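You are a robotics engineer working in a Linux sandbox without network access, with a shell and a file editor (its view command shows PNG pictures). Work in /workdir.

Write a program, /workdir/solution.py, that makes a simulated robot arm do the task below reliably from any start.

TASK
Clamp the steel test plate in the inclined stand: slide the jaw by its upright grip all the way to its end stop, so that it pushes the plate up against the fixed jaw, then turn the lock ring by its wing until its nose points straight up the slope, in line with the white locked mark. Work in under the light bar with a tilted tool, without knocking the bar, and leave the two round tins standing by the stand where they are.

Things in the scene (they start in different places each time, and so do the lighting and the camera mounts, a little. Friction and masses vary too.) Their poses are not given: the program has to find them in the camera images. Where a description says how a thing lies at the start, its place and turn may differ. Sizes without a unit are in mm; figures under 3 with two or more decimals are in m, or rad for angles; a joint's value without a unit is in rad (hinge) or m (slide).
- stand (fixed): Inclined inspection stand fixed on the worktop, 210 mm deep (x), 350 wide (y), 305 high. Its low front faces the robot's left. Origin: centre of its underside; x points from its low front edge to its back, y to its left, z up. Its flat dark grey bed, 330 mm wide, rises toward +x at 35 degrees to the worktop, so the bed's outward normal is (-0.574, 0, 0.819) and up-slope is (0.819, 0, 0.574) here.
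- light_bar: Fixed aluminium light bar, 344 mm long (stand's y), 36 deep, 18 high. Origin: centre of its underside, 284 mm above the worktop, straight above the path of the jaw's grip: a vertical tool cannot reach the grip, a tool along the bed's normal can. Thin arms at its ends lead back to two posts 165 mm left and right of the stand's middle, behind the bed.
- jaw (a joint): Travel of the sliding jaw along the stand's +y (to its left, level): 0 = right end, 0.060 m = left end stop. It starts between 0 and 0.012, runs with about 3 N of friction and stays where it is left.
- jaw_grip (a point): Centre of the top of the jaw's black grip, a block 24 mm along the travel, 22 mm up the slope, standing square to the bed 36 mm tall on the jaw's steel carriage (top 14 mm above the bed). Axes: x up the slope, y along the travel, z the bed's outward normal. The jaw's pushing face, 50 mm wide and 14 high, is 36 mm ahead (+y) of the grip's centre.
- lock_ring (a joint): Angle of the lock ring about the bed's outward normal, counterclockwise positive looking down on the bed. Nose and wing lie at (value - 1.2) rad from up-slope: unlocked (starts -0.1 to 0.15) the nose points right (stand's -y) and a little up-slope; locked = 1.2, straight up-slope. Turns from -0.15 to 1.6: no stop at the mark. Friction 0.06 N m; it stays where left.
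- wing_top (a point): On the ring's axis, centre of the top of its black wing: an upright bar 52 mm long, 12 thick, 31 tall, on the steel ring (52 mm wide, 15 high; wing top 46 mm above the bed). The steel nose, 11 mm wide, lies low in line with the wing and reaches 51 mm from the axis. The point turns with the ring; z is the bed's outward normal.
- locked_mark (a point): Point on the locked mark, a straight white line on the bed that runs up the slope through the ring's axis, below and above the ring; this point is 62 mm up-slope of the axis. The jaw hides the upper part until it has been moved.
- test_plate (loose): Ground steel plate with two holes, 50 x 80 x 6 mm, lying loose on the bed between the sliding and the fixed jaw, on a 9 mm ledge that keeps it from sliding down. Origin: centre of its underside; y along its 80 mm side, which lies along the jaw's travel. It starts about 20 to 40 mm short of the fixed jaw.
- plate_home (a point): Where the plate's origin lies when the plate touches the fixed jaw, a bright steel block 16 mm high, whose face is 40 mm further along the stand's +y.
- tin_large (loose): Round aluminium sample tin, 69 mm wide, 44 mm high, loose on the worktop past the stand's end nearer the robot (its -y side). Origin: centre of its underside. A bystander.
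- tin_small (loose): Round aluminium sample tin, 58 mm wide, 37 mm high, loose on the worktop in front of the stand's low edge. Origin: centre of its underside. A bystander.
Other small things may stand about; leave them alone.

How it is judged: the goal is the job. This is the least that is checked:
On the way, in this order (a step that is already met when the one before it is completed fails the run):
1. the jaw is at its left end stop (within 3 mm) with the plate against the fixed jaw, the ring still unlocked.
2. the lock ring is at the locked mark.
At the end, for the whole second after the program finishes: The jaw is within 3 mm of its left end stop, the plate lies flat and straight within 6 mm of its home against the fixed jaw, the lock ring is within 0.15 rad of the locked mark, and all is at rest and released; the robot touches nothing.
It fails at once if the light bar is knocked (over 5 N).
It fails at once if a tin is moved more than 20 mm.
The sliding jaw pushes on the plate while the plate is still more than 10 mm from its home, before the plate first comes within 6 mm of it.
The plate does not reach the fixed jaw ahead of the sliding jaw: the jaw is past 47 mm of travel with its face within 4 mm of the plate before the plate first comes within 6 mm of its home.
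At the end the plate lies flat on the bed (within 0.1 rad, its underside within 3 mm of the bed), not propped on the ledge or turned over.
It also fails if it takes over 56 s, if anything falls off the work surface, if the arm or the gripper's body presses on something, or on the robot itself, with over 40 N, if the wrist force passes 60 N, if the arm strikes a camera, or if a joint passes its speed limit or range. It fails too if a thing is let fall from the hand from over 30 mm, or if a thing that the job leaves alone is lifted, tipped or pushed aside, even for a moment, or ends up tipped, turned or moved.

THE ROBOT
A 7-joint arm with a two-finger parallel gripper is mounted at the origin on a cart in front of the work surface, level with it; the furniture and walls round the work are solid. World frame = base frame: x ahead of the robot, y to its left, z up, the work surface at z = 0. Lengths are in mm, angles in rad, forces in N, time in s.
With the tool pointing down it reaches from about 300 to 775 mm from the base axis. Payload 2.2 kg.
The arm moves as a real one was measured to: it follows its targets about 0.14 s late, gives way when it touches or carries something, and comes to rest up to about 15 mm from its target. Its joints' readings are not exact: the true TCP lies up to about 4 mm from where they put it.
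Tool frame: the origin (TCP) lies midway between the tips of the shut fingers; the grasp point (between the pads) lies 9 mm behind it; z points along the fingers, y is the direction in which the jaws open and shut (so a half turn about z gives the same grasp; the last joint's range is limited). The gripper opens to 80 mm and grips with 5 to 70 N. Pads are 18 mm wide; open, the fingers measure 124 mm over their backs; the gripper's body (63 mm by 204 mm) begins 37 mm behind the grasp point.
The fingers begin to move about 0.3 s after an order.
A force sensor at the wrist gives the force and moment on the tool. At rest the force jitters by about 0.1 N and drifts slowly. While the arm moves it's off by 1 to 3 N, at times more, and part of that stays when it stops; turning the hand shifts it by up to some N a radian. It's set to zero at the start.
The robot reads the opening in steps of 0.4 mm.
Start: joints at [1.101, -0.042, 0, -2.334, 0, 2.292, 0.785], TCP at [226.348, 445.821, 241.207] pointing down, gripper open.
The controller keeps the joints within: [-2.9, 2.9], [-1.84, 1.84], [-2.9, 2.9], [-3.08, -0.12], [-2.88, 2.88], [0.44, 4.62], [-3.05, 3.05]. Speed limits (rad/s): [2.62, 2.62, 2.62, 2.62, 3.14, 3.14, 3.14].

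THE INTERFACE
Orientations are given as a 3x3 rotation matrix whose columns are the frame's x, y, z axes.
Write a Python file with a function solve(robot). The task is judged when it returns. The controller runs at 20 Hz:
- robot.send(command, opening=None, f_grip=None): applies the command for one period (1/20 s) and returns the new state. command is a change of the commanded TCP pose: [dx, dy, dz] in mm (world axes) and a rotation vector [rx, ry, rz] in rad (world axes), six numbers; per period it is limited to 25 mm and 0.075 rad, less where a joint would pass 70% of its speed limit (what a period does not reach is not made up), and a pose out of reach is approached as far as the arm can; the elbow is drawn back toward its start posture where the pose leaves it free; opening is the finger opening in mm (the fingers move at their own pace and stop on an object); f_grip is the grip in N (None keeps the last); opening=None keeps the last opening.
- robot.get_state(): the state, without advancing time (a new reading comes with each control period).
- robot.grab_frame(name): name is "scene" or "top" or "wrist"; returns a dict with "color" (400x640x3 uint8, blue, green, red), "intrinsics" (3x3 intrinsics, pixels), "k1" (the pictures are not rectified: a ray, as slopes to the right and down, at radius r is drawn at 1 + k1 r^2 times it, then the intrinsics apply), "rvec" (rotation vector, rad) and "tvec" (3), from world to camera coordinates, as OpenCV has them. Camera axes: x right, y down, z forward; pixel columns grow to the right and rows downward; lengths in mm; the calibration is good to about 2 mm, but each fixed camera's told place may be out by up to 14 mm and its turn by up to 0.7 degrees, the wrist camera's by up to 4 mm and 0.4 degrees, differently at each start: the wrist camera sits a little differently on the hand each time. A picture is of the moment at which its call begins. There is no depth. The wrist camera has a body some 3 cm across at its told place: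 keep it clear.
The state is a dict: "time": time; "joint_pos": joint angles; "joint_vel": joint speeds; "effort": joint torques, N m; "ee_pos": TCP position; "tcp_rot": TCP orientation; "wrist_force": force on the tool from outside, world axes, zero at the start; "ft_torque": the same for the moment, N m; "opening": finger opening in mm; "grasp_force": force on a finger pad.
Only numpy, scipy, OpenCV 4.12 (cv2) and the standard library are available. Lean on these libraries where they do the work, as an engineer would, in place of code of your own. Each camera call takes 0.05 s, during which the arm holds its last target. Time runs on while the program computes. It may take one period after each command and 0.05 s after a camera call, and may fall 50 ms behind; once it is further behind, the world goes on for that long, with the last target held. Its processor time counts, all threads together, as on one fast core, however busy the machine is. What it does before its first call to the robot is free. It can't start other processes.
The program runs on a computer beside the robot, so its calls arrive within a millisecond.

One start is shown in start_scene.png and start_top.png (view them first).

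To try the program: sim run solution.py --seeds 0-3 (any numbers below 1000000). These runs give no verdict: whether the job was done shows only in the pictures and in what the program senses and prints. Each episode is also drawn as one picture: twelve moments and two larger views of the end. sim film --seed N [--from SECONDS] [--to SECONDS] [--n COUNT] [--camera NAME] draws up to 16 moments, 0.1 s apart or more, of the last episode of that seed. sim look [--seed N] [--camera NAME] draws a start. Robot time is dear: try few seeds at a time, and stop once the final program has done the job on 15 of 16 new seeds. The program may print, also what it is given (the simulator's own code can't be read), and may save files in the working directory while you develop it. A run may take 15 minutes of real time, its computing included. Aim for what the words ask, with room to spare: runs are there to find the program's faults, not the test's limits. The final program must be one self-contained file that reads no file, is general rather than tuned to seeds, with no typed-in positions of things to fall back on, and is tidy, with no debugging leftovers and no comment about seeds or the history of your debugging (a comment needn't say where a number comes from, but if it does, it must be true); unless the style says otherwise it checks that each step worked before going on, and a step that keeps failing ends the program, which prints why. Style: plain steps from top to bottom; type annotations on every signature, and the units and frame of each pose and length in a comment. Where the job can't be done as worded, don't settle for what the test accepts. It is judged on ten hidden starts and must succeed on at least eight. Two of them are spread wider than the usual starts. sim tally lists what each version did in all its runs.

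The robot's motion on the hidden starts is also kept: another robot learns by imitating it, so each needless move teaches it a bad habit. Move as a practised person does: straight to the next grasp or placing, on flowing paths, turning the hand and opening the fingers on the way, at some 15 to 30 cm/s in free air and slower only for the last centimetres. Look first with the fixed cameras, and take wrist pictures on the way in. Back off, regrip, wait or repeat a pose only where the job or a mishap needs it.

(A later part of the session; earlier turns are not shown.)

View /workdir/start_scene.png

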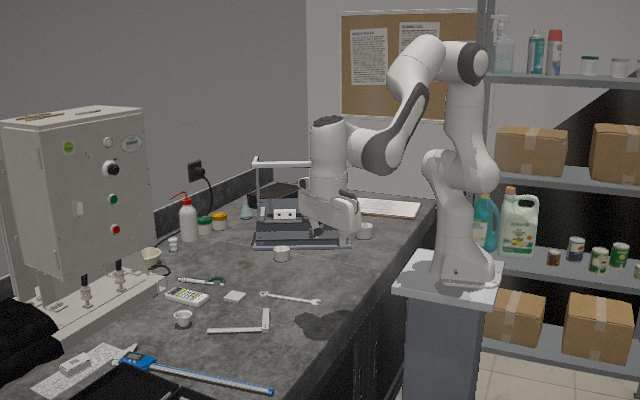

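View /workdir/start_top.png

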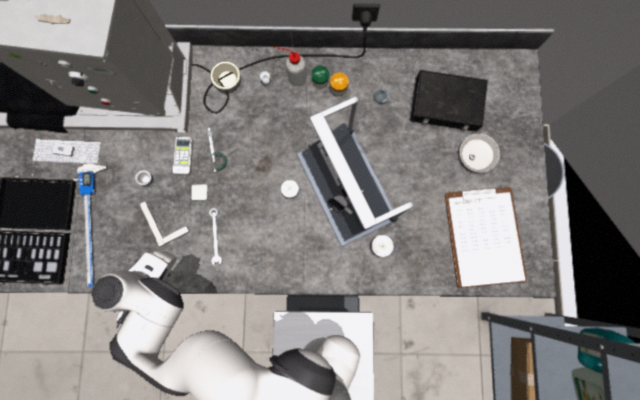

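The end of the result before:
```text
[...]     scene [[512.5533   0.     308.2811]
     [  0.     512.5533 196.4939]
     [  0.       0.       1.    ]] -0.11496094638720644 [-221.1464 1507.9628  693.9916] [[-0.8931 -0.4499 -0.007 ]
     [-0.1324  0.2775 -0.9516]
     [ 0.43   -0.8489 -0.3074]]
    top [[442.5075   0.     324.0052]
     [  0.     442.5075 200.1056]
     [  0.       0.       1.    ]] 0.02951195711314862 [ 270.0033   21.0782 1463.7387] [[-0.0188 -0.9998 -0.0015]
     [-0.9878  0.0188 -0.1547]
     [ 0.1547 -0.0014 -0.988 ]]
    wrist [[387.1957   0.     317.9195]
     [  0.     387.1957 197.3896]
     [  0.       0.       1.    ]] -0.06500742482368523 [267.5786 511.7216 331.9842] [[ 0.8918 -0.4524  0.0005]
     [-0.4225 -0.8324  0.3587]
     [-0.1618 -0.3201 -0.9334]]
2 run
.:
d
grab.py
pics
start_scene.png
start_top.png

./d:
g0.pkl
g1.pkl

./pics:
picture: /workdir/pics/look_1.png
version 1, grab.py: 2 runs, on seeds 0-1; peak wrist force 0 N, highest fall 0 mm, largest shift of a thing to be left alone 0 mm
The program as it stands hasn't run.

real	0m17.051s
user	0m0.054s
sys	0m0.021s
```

```bash
cd /workdir; for s in 3 4 5 6 7; do sim look --seed $s --camera top; done; python3 -c "
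import pickle,cv2,numpy as np
o=[]
for k in (0,1):
    s,fr=pickle.load(open(f'd/g{k}.pkl','rb'))
    o.append(np.hstack([cv2.resize(fr['top']['color'][70:290,230:450],None,fx=4,fy=4,interpolation=cv2.INTER_CUBIC),cv2.resize(fr['scene']['color'][110:286,210:386],None,fx=5,fy=5,interpolation=cv2.INTER_CUBIC)]))
cv2.imwrite('d/a.png',np.vstack(o))
ims=[cv2.imread(f'pics/look_{i}.png') for i in range(1,7)]
print(ims[0].shape)
cv2.imwrite('d/b.png',np.vstack([np.hstack(ims[:3]),np.hstack(ims[3:])]))
"
```

View /workdir/d/a.png

View /workdir/d/b.png

```text
picture: /workdir/pics/look_2.png
picture: /workdir/pics/look_3.png
picture: /workdir/pics/look_4.png
picture: /workdir/pics/look_5.png
picture: /workdir/pics/look_6.png
(400, 640, 3)
```

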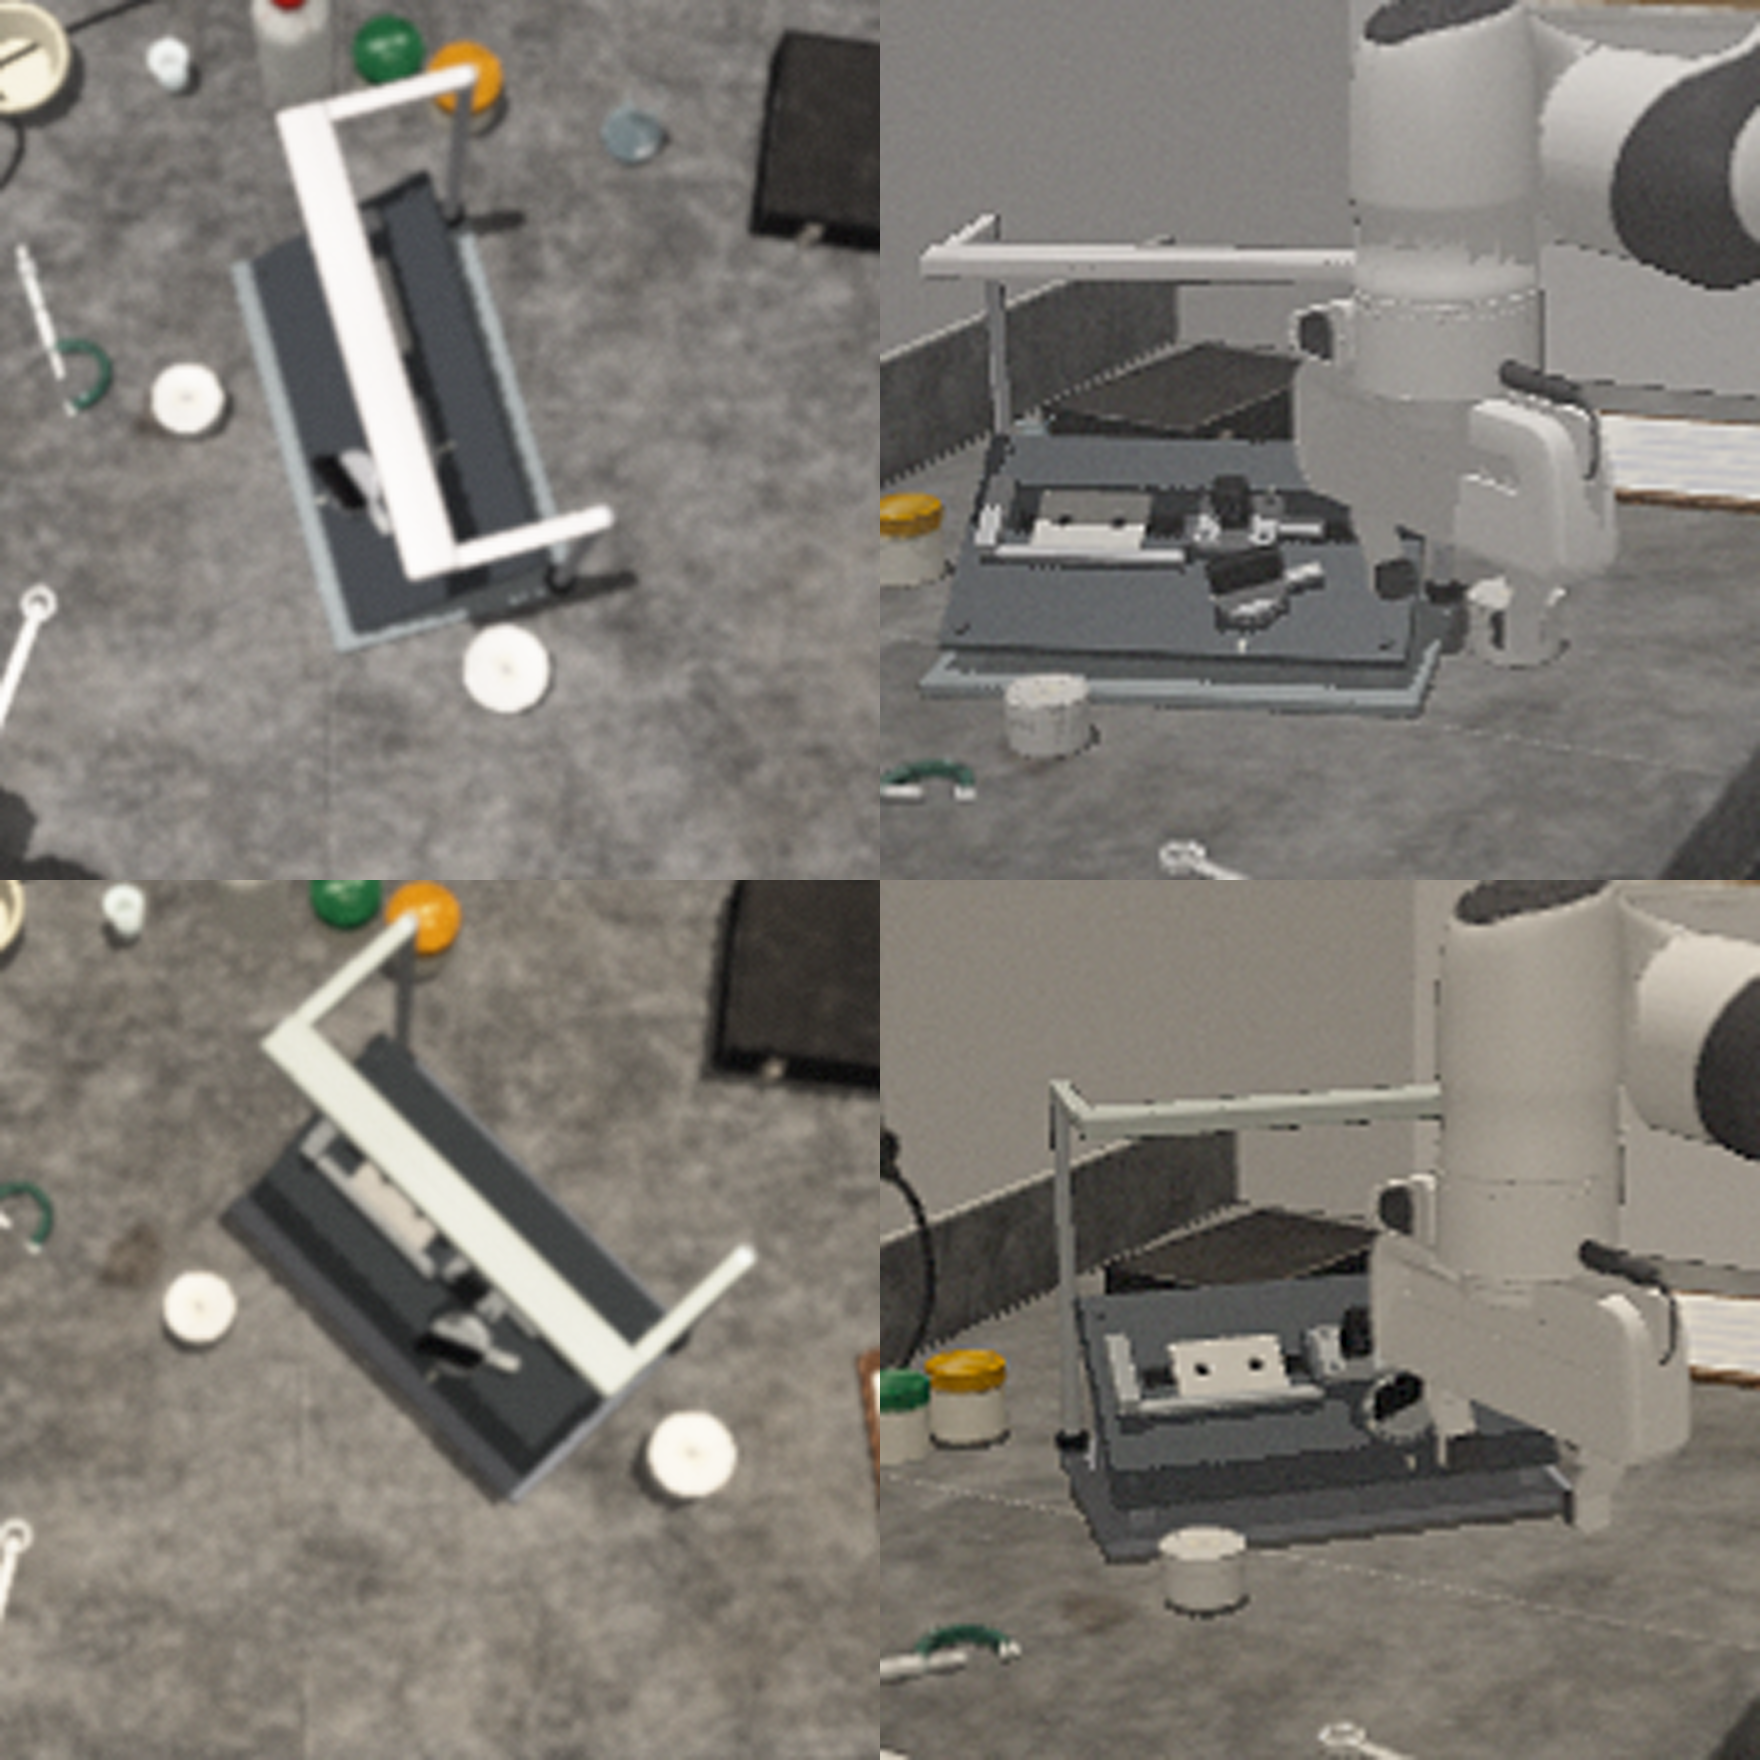

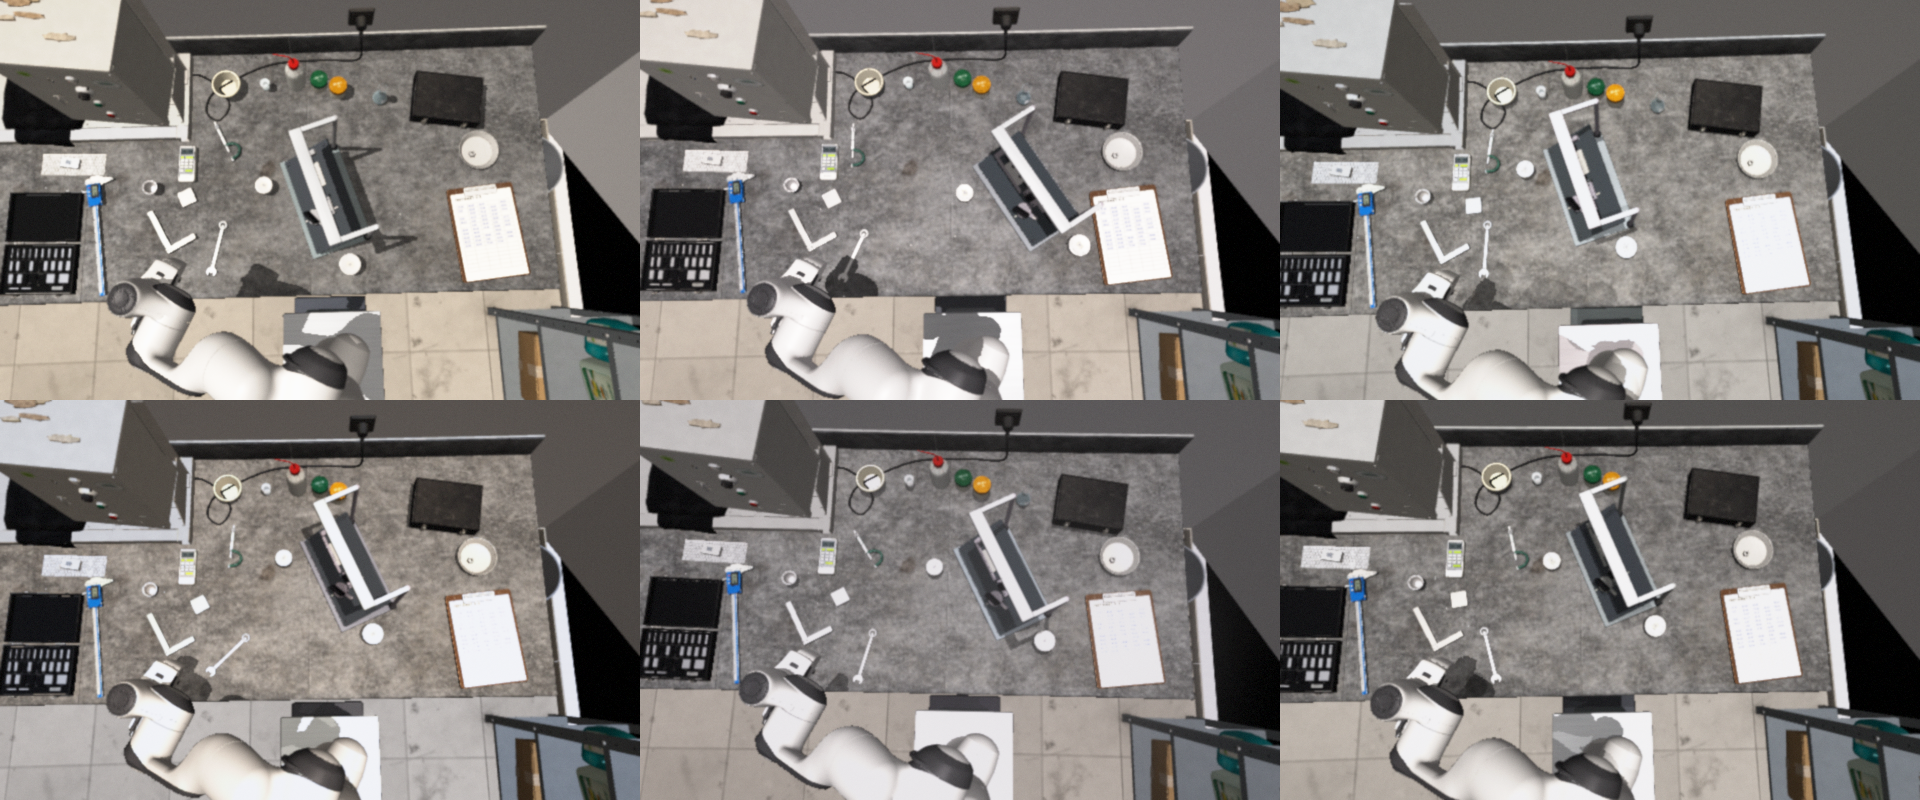

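```bash
cd /workdir; cat > t1.py <<'E'
import pickle,cv2,numpy as np,time
def proj(f,P):
    return cv2.projectPoints(np.asarray(P,float).reshape(-1,3),np.array(f['rvec'],float),np.array(f['tvec'],float),np.array(f['intrinsics'],float),np.array([f['k1'],0,0,0.]))[0].reshape(-1,2)
o=[]
for k in (0,1):
    s,fr=pickle.load(open(f'd/g{k}.pkl','rb'))
    f=fr['top']
    X,Y=np.meshgrid(np.arange(200,800,.75),np.arange(-300,300,.75))
    uv=proj(f,np.stack([X,Y,0*X+302],-1)).reshape(*X.shape,2).astype(np.float32)
    o.append(cv2.remap(f['color'],uv,None,cv2.INTER_CUBIC))
cv2.imwrite('d/a.png',np.hstack(o))
cv2.imwrite('d/b.png',fr['wrist']['color'])
E
python3 t1.py
```

View /workdir/d/a.png

View /workdir/d/b.png

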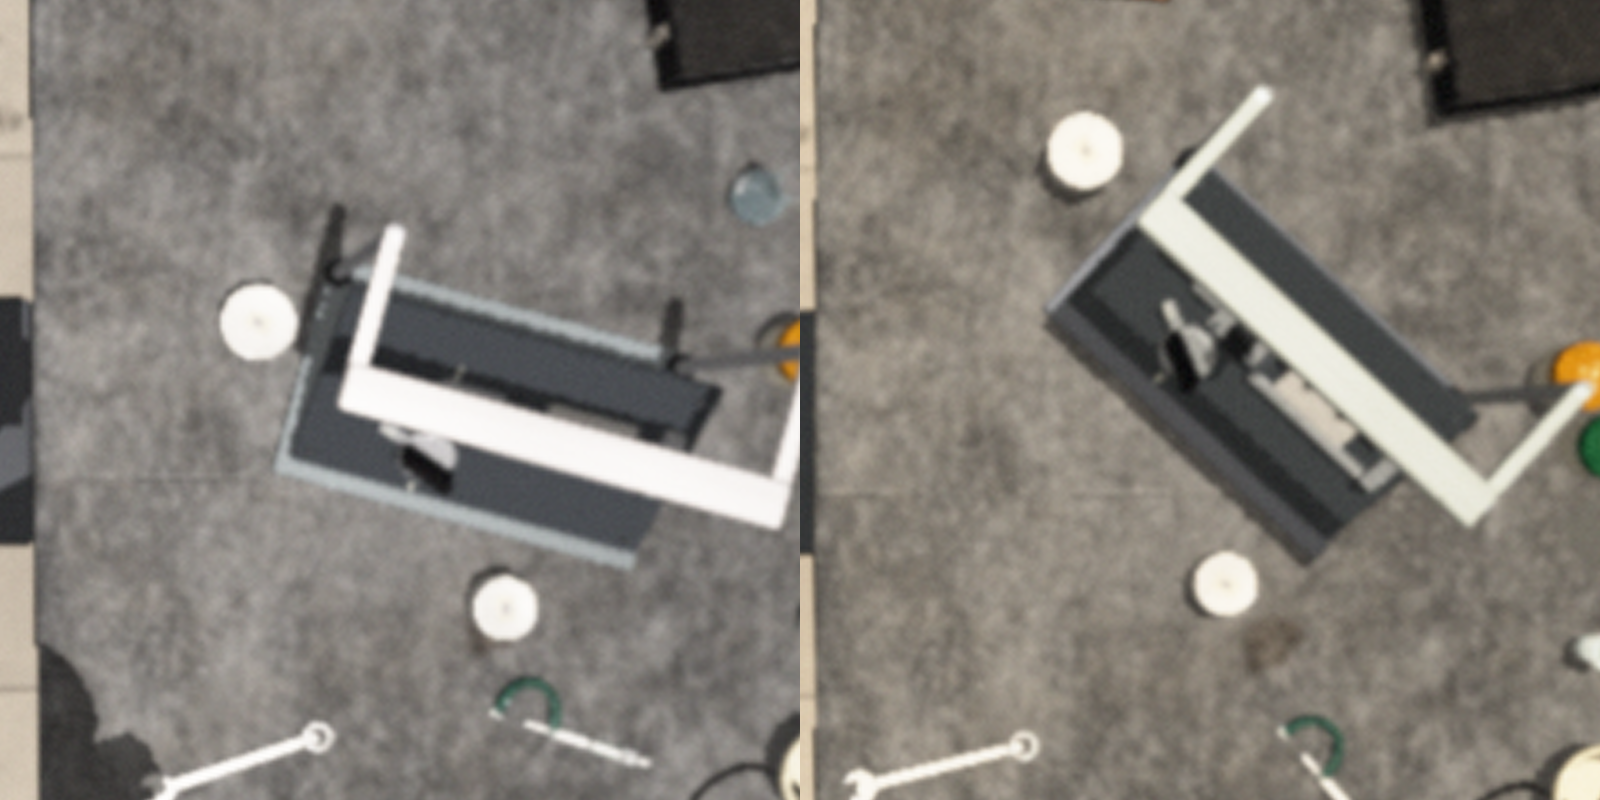

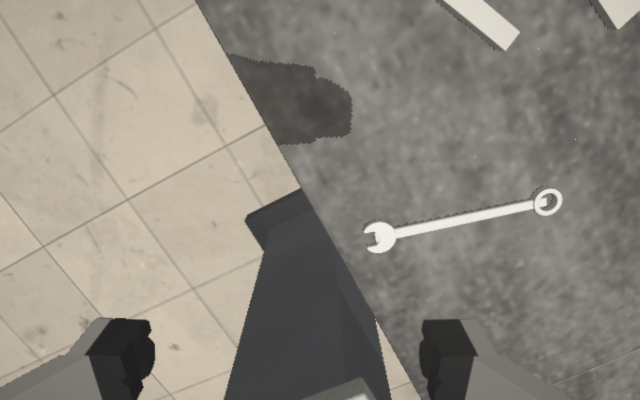

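```bash
cd /workdir; cat > ex.py <<'E'
import pickle,cv2,numpy as np,time,os
from scipy.spatial.transform import Rotation as Rot
def proj(f,P):
    R=cv2.Rodrigues(np.array(f['rvec'],float))[0]
    c=P@R.T+np.ravel(f['tvec']); r=c[...,:2]/c[...,2:]
    r=r*(1+f['k1']*(r**2).sum(-1,keepdims=True)); K=np.array(f['intrinsics'])
    return r*np.diag(K)[:2]+K[:2,2]
def find_bar(f):
    c=4.
    X,Y=np.meshgrid(np.arange(200,900,c),np.arange(-400,400,c))
    uv=proj(f,np.stack([X,Y,0*X+302],-1)).astype(np.float32)
    g=cv2.remap(f['color'].min(2),uv,None,cv2.INTER_LINEAR).astype(np.float32)
    a,b=np.meshgrid(np.arange(-55,56)*c,np.arange(-55,56)*c)
    best=(-1e9,)
    for yaw in np.radians(np.arange(-140,-10,2)):
        x=a*np.cos(yaw)+b*np.sin(yaw); y=-a*np.sin(yaw)+b*np.cos(yaw)
        d=np.minimum(np.maximum(abs(x)-18,abs(y)-172),np.maximum(abs(x-55)-55,abs(abs(y)-165)-7))
        i=(d<0)&(d>-10); o=(d>0)&(d<10)
        s=cv2.filter2D(g,-1,(i/i.sum()-o/o.sum()).astype(np.float32))
        _,m,_,l=cv2.minMaxLoc(s)
        if m>best[0]: best=(m,X[l[1],l[0]],Y[l[1],l[0]],yaw)
    return best
def solve(robot):
    s=robot.get_state(); top=robot.grab_frame('top')
    m,x,y,yaw=find_bar(top); print(m,x,y,np.degrees(yaw),robot.get_state()['time'])
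    S=Rot.from_euler('z',yaw); B=S*Rot.from_euler('y',-np.radians(35))
    Rg=B*Rot.from_matrix(np.diag([-1,1,-1.]))
    log=[];fr=[]
    p=np.array(s['ee_pos']);R=Rot.from_matrix(s['tcp_rot'])
    def go(pg,Rg,T,op=None):
        nonlocal p,R
        p0,R0=p.copy(),R; n=int(T*20); rv=(Rg*R0.inv()).as_rotvec()
        for i in range(1,n+1):
            u=i/n;u=u**3*(10-15*u+6*u*u)
            pn=p0+(pg-p0)*u;Rn=Rot.from_rotvec(rv*u)*R0
            st=robot.send(np.r_[pn-p,(Rn*R.inv()).as_rotvec()],op);p,R=pn,Rn
            log.append((p,R.as_matrix(),st))
        for i in range(14):
            st=robot.send(np.zeros(6));log.append((p,R.as_matrix(),st))
        print(np.round(st['ee_pos']-p,1),np.round((Rot.from_matrix(st['tcp_rot'])*R.inv()).as_rotvec(),3),np.round(st['joint_pos'],2),np.round(st['wrist_force'],1))
        fr.append((st,robot.grab_frame('wrist'),robot.grab_frame('scene')))
    o=np.array([x,y,0])
    go(o+S.apply([-190,0,260]),Rg,2.5)
    go(o+S.apply([-120,-40,260]),Rg,1)
    go(o+S.apply([-100,40,220]),Rg,1)
    go(o+S.apply([-80,-50,200]),Rg,1)
    go(o+S.apply([-130,-50,180]),Rg*Rot.from_euler('z',1.1),1.5)
    k=len([f for f in os.listdir('d') if f.startswith('e')])
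    pickle.dump((top,(x,y,yaw),log,fr),open(f'd/e{k}.pkl','wb'))
E
sim run ex.py --seeds 0-1; python3 -c "
import pickle,cv2,numpy as np
o=[]
for k in (0,1):
    t,b,l,fr=pickle.load(open(f'd/e{k}.pkl','rb'))
    o+=[f[1]['color'] for f in fr]+[fr[3][2]['color']]
cv2.imwrite('d/a.png',np.vstack([np.hstack(o[i:i+3]) for i in range(0,12,3)]))
"
```

View /workdir/d/a.png

```text
seed 0: ran (12.56 s, 0.21 s of it while the program computed)
  peaks (forces smoothed over 0.04 s; joint_speed as a share of its limit): {'wrist_N': 0.84, 'joint_speed': 0.46}
  printed:
    110.75607299804688 620.0 32.0 -74.0 0.2583
    [-5.6  1.  -4.4] [ 0.025 -0.001 -0.011] [ 0.75  0.32 -0.24 -1.85 -0.54  1.96 -0.28] [-0.6 -0.1 -0.4]
    [ 3.   2.6 -5.8] [-0.001  0.01  -0.023] [ 0.67  0.21 -0.26 -2.02 -0.61  2.02 -0.3 ] [-0.5 -0.4 -0.3]
    [-2.7 -2.8 -2.2] [-0.017 -0.011 -0.002] [ 0.59  0.45 -0.24 -1.79 -0.61  2.08 -0.35] [-0.7 -0.2 -0.5]
    [ 4.   0.3 -5. ] [-0.002  0.025 -0.005] [ 0.59  0.27 -0.27 -2.11 -0.67  2.19 -0.29] [-0.5 -0.3 -0.6]
    [-0.3 -2.   0.1] [-0.003  0.008  0.018] [ 0.66  0.28 -0.25 -2.12 -0.67  2.19  0.89] [ 0.1 -0.2 -0.2]
seed 1: ran (12.96 s, 0.61 s of it while the program computed)
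  peaks (forces smoothed over 0.04 s; joint_speed as a share of its limit): {'wrist_N': 0.89, 'joint_speed': 0.48}
  printed:
    90.38066864013672 588.0 -32.0 -48.00000000000001 0.6583
    [ 4.1  2.3 -5.3] [-0.003  0.009 -0.021] [ 0.53 -0.17 -0.14 -2.51 -0.88  2.33 -0.48] [ 0.   1.1 -0.1]
    [ 5.7  2.1 -6.5] [ 0.001  0.012 -0.02 ] [ 0.26 -0.18 -0.08 -2.55 -0.93  2.46 -0.61] [-0.1  0.9  0.2]
    [-4.4 -2.2 -3.3] [ 0.003  0.025 -0.002] [ 0.22  0.08 -0.   -2.33 -0.94  2.49 -0.56] [0.1 0.7 0.2]
    [ 5.3  0.5 -6.2] [-0.004  0.025 -0.002] [ 0.13 -0.01 -0.08 -2.51 -1.12  2.62 -0.51] [0.1 0.9 0.2]
    [ 6.1  2.7 -8.3] [0.014 0.025 0.008] [ 0.11 -0.03  0.02 -2.59 -1.16  2.62  0.73] [0.1 0.3 0.2]
seed 0 drawn, picture: /workdir/pics/film_4_0.png
seed 1 drawn, picture: /workdir/pics/film_4_1.png
2 run
```

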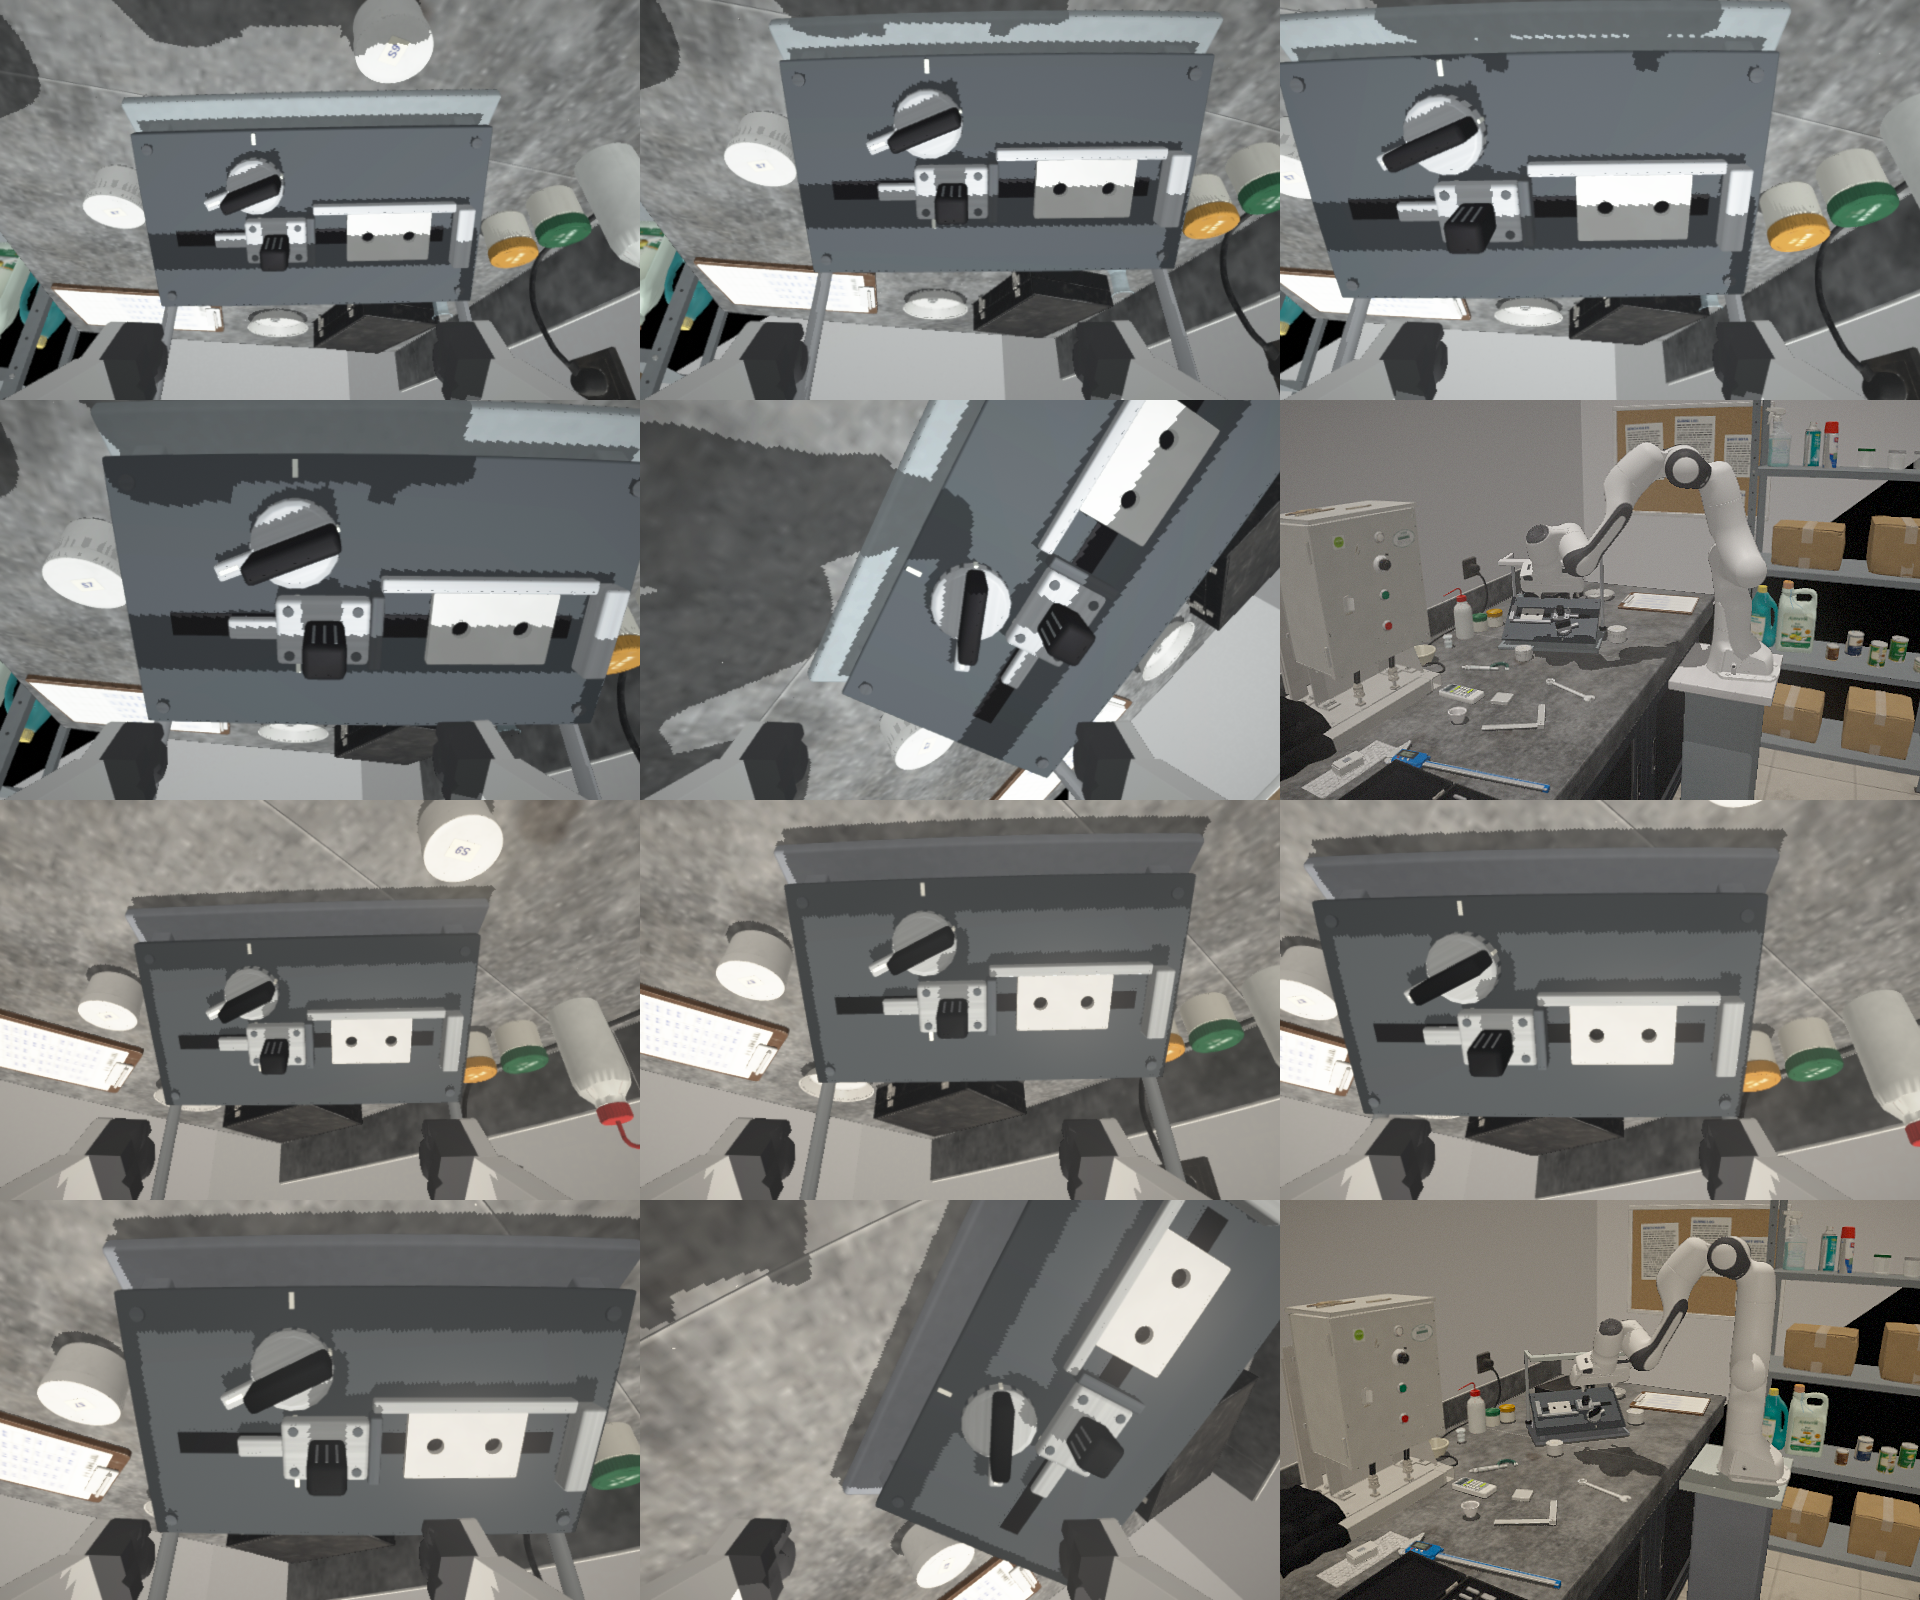

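```bash
cd /workdir; cat > t2.py <<'E'
import pickle,cv2,numpy as np
from ex import *
from scipy.optimize import least_squares
np.set_printoptions(precision=2,suppress=True)
t,b,l,fr=pickle.load(open('d/e1.pkl','rb'))
S=Rot.from_euler('z',b[2]);o=np.array([b[0],b[1],0])
def tri(obs):
    r=least_squares(lambda p:np.concatenate([proj(fr[i][1],o+S.apply(p))-uv for i,uv in obs.items()]),[0,0,80.])
    return r.x,r.fun
print(tri({0:(135,142),1:(145,85),2:(33,101),3:(115,91)}))
print(tri({0:(480,134),1:(554,73),2:(487,93),3:(635,86)}))
print(tri({0:(351,241),1:(400,203),2:(316,235),3:(435,245),4:(504,134)}))
print(tri({0:(391,240),1:(447,202),2:(369,235),3:(493,245),4:(541,78)}))
print(tri({0:(249,148),1:(282,89),2:(180,108),3:(291,100),4:(305,192)}))
for st,f,_ in fr:
    R=cv2.Rodrigues(np.array(f['rvec'],float))[0]; c=-R.T@np.ravel(f['tvec'])
    print(st['tcp_rot'].T@(c-st['ee_pos']), Rot.from_matrix(R@st['tcp_rot']).as_rotvec())
cv2.imwrite('d/a.png',np.vstack([cv2.resize(fr[i][1]['color'][60:345,100:640],None,fx=3.4,fy=3.4,interpolation=cv2.INTER_CUBIC) for i in (3,2)]))
E
python3 t2.py
```

View /workdir/d/a.png

View /workdir/pics/film_4_1.png

```text
(array([ -34.61, -170.27,   36.75]), array([-0.59,  0.71,  0.22, -0.21,  0.27, -0.86, -0.02,  0.45]))
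(array([-42.49, 156.53,  34.65]), array([-0.62, -1.59,  1.18, -0.72, -0.52, -1.65, -0.14,  3.13]))
(array([43.6 , 39.28, 99.51]), array([ 0.28, -1.84,  0.51, -0.81,  0.63, -2.17, -0.66, -0.11,  2.78,
        2.43]))
(array([42.94, 79.71, 99.21]), array([ 0.3 , -1.58,  0.46, -0.74,  0.09, -2.27, -0.64, -0.27,  2.9 ,
        1.94]))
(array([-32.19, -58.57,  41.56]), array([-0.16, -1.37,  0.6 , -0.73, -0.34, -2.17, -0.18, -0.  ,  3.43,
        1.78]))
[ 77.63   6.93 -91.11] [ 0.29  0.29 -1.55]
[ 77.62   6.93 -91.11] [ 0.29  0.29 -1.55]
[ 77.63   6.93 -91.1 ] [ 0.29  0.29 -1.55]
[ 77.61   6.93 -91.1 ] [ 0.29  0.29 -1.55]
[ 77.62   6.93 -91.1 ] [ 0.29  0.29 -1.55]
```

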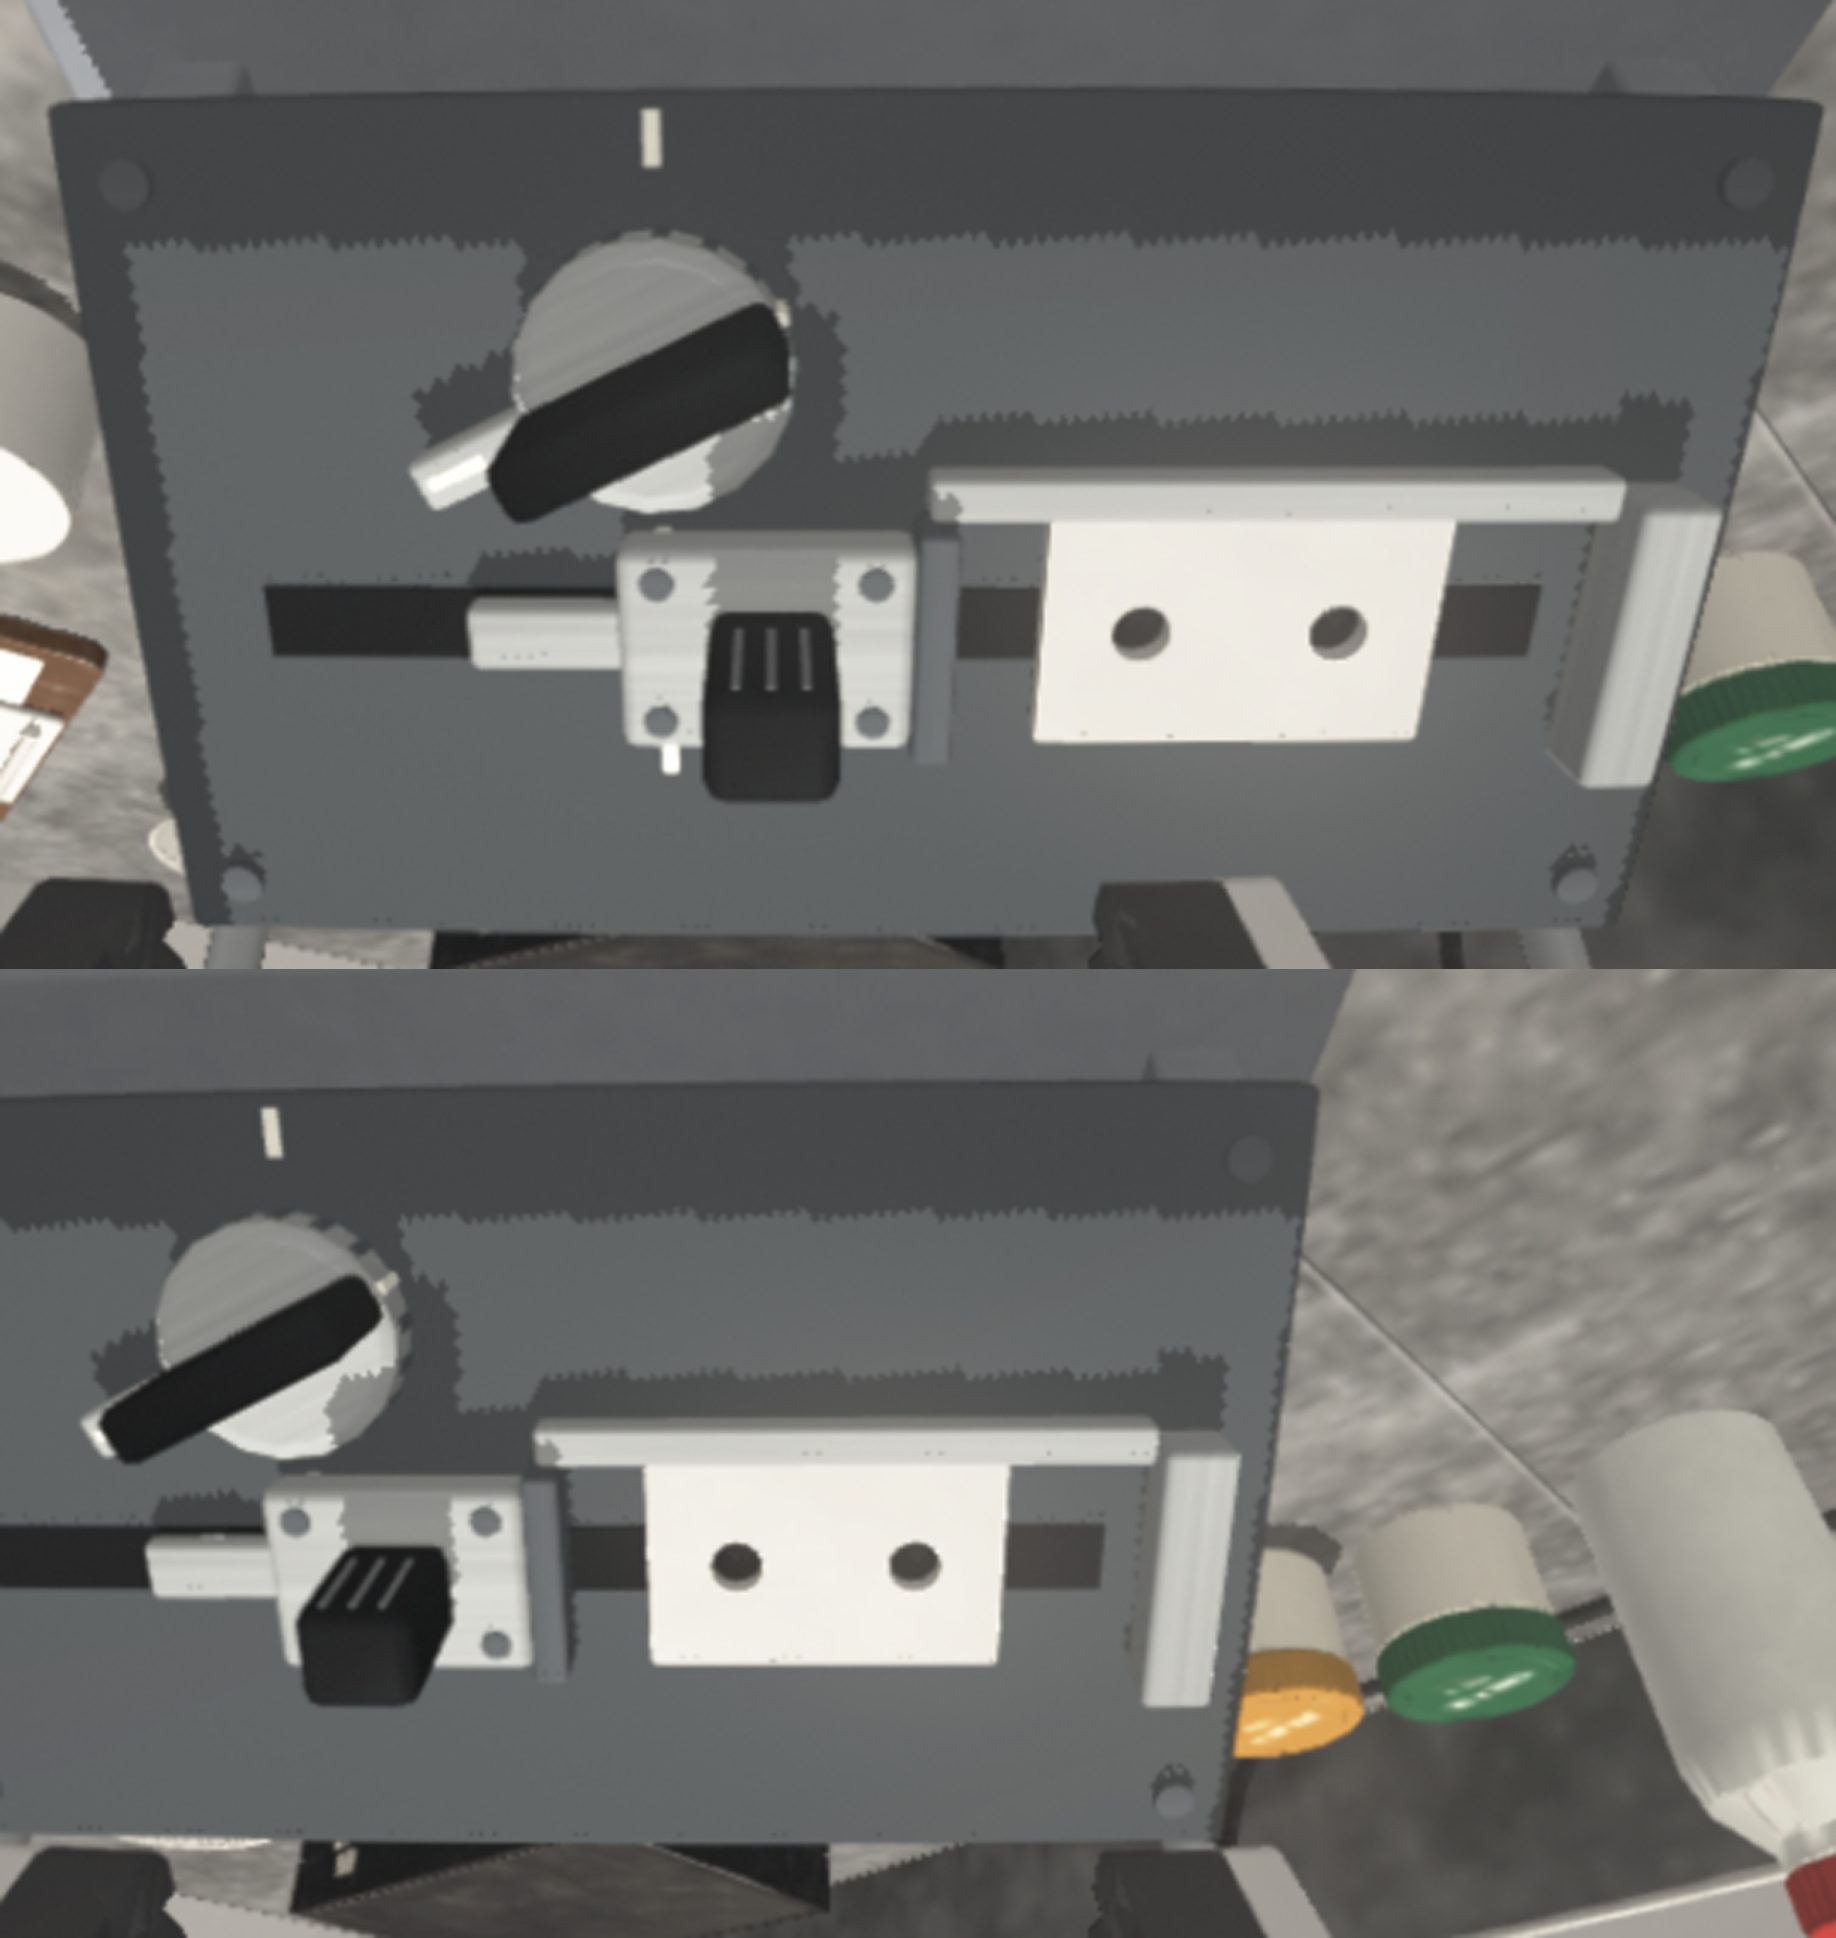

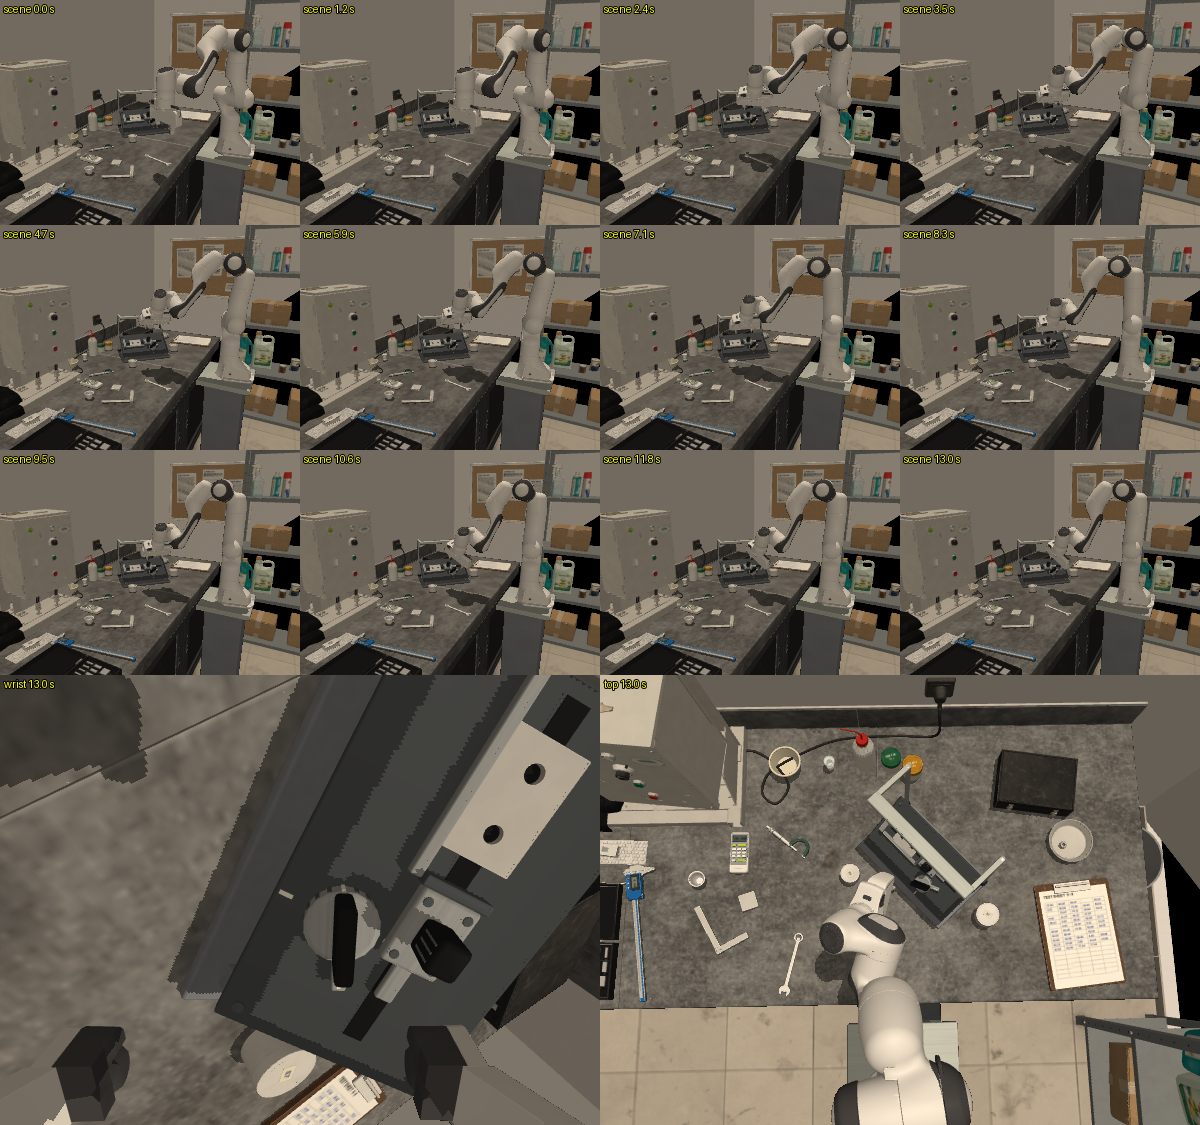

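```bash
cd /workdir; cat > t3.py <<'E'
import pickle,cv2,numpy as np
from ex import *
from scipy.optimize import least_squares
np.set_printoptions(precision=1,suppress=True)
t,b,l,fr=pickle.load(open('d/e1.pkl','rb'))
S=Rot.from_euler('z',b[2]);o=np.array([b[0],b[1],0]);B=S*Rot.from_euler('y',-np.radians(35))
def px(X,Y): return np.array([(X+.5)/3.4-.5+100,(Y%969+.5)/3.4-.5+60])
N=None
# name: (obs3, obs2, x,y,z constraints)
pts={
'bedFL':((48,102),N,'f',-165,0),'bedFR':((1824,99),(1320,1083),'f',165,0),'bedBL':((195,924),N,'b',-165,0),'bedBR':((1618,926),(1229,1838),'b',165,0),
'slotFL':((264,586),N,'-s','sl',0),'slotBL':((273,656),N,'s','sl',0),'slotFR':((1541,585),(1105,1524),'-s','sr',0),'slotBR':((1528,656),(1101,1589),'s','sr',0),
'plBL':((1033,742),(651,1665),'pb','pl',6),'plBR':((1416,740),(997,1664),'pb','pl+80',6),
'h1':((1141,633),(736,1566),0,'h1',6),'h2':((1338,632),(915,1566),0,'h2',6),
'm0':((651,109),(270,1108),'m0','my',0),'m1':((652,167),(275,1158),'m1','my',0),'m3':((672,773),N,'m3','my',0),
'ledL':((932,521),(536,1466),'l1','ll',9),'ledR':((1621,520),(1157,1465),'l1','lr',9),'ledL2':((931,483),(534,1431),'l0','ll',9),
'fj1':((1645,514),(1170,1457),'j0','jl',16),'fj2':((1722,514),(1240,1456),'j0','jr',16),'fj3':((1582,787),(1143,1706),'j1','jl',16),'fj4':((1651,785),(1209,1706),'j1','jr',16),
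'c1':((656,585),(294,1522),'c0','cl','cz'),'c2':((876,585),(485,1521),'c0','cr','cz'),'c3':((661,721),N,'c1','cl','cz'),'c4':((872,721),(496,1644),'c1','cr','cz'),
'caBL':((625,746),(287,1666),'a1','al',14),'caBR':((909,747),(533,1666),'a1','ar',14),'caFL':((617,532),(264,1476),'a0','al',0),
'tail':((472,668),(153,1597),'t1','tl','tz'),
'gBL':((706,801),(305,1705),'g1','gl',50),'gBR':((838,801),(417,1705),'g1','gr',50),
'w1':((519,526),(130,1467),'w1x','w1y',46),'w2':((793,398),N,'w2x','w2y',46),
'n1':((436,511),(106,1458),'n1x','n1y','nz'),
}
import re
names=sorted({m for p in pts.values() for e in p[2:] if isinstance(e,str) for m in re.findall(r'[a-z]\w*',e)})
def res(v):
    d=dict(zip(names,v[12:]));r=[]
    for k,i in enumerate((3,2)):
        Rk=B*Rot.from_rotvec(v[6*k+3:6*k+6]/1000)
        for p in pts.values():
            if p[k] is None: continue
            P=np.array([eval(str(e),{},d) for e in p[2:]],float)
            r.append(proj(fr[i][1],o+S.apply([45,0,92]+v[6*k:6*k+3])+Rk.apply(P))-px(*p[k]))
    return np.r_[np.concatenate(r),(v[:6]-v[6:12])*.1]
r=least_squares(res,np.zeros(12+len(names)))
print(r.x[:12],np.abs(r.fun).max(),r.fun.std());print({n:round(x,1) for n,x in zip(names,r.x[12:].tolist())})
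E
python3 t3.py
```

```text
[  2.4  -4.    4.5   5.1 -14.2  21.2   3.   -4.4   5.6   5.4 -13.4  21.7] 3.6581267541415343 0.48572420039416525
{'a0': -20.5, 'a1': 20.9, 'al': -61.6, 'ar': -3.0, 'b': 78.4, 'c0': -15.1, 'c1': 14.7, 'cl': -53.0, 'cr': -10.8, 'cz': 14.5, 'f': -105.8, 'g1': 9.7, 'gl': -42.1, 'gr': -19.3, 'h1': 43.5, 'h2': 83.7, 'j0': -29.7, 'j1': 30.4, 'jl': 135.4, 'jr': 150.6, 'l0': -33.9, 'l1': -25.8, 'll': -0.0, 'lr': 135.4, 'm0': -102.6, 'm1': -92.2, 'm3': 36.0, 'my': -52.6, 'n1x': -28.9, 'n1y': -95.3, 'nz': 10.8, 'pb': 24.7, 'pl': 23.6, 's': 8.1, 'sl': -136.2, 'sr': 127.8, 't1': 6.5, 'tl': -91.8, 'tz': 7.8, 'w1x': -39.8, 'w1y': -71.8, 'w2x': -61.5, 'w2y': -27.3}
```

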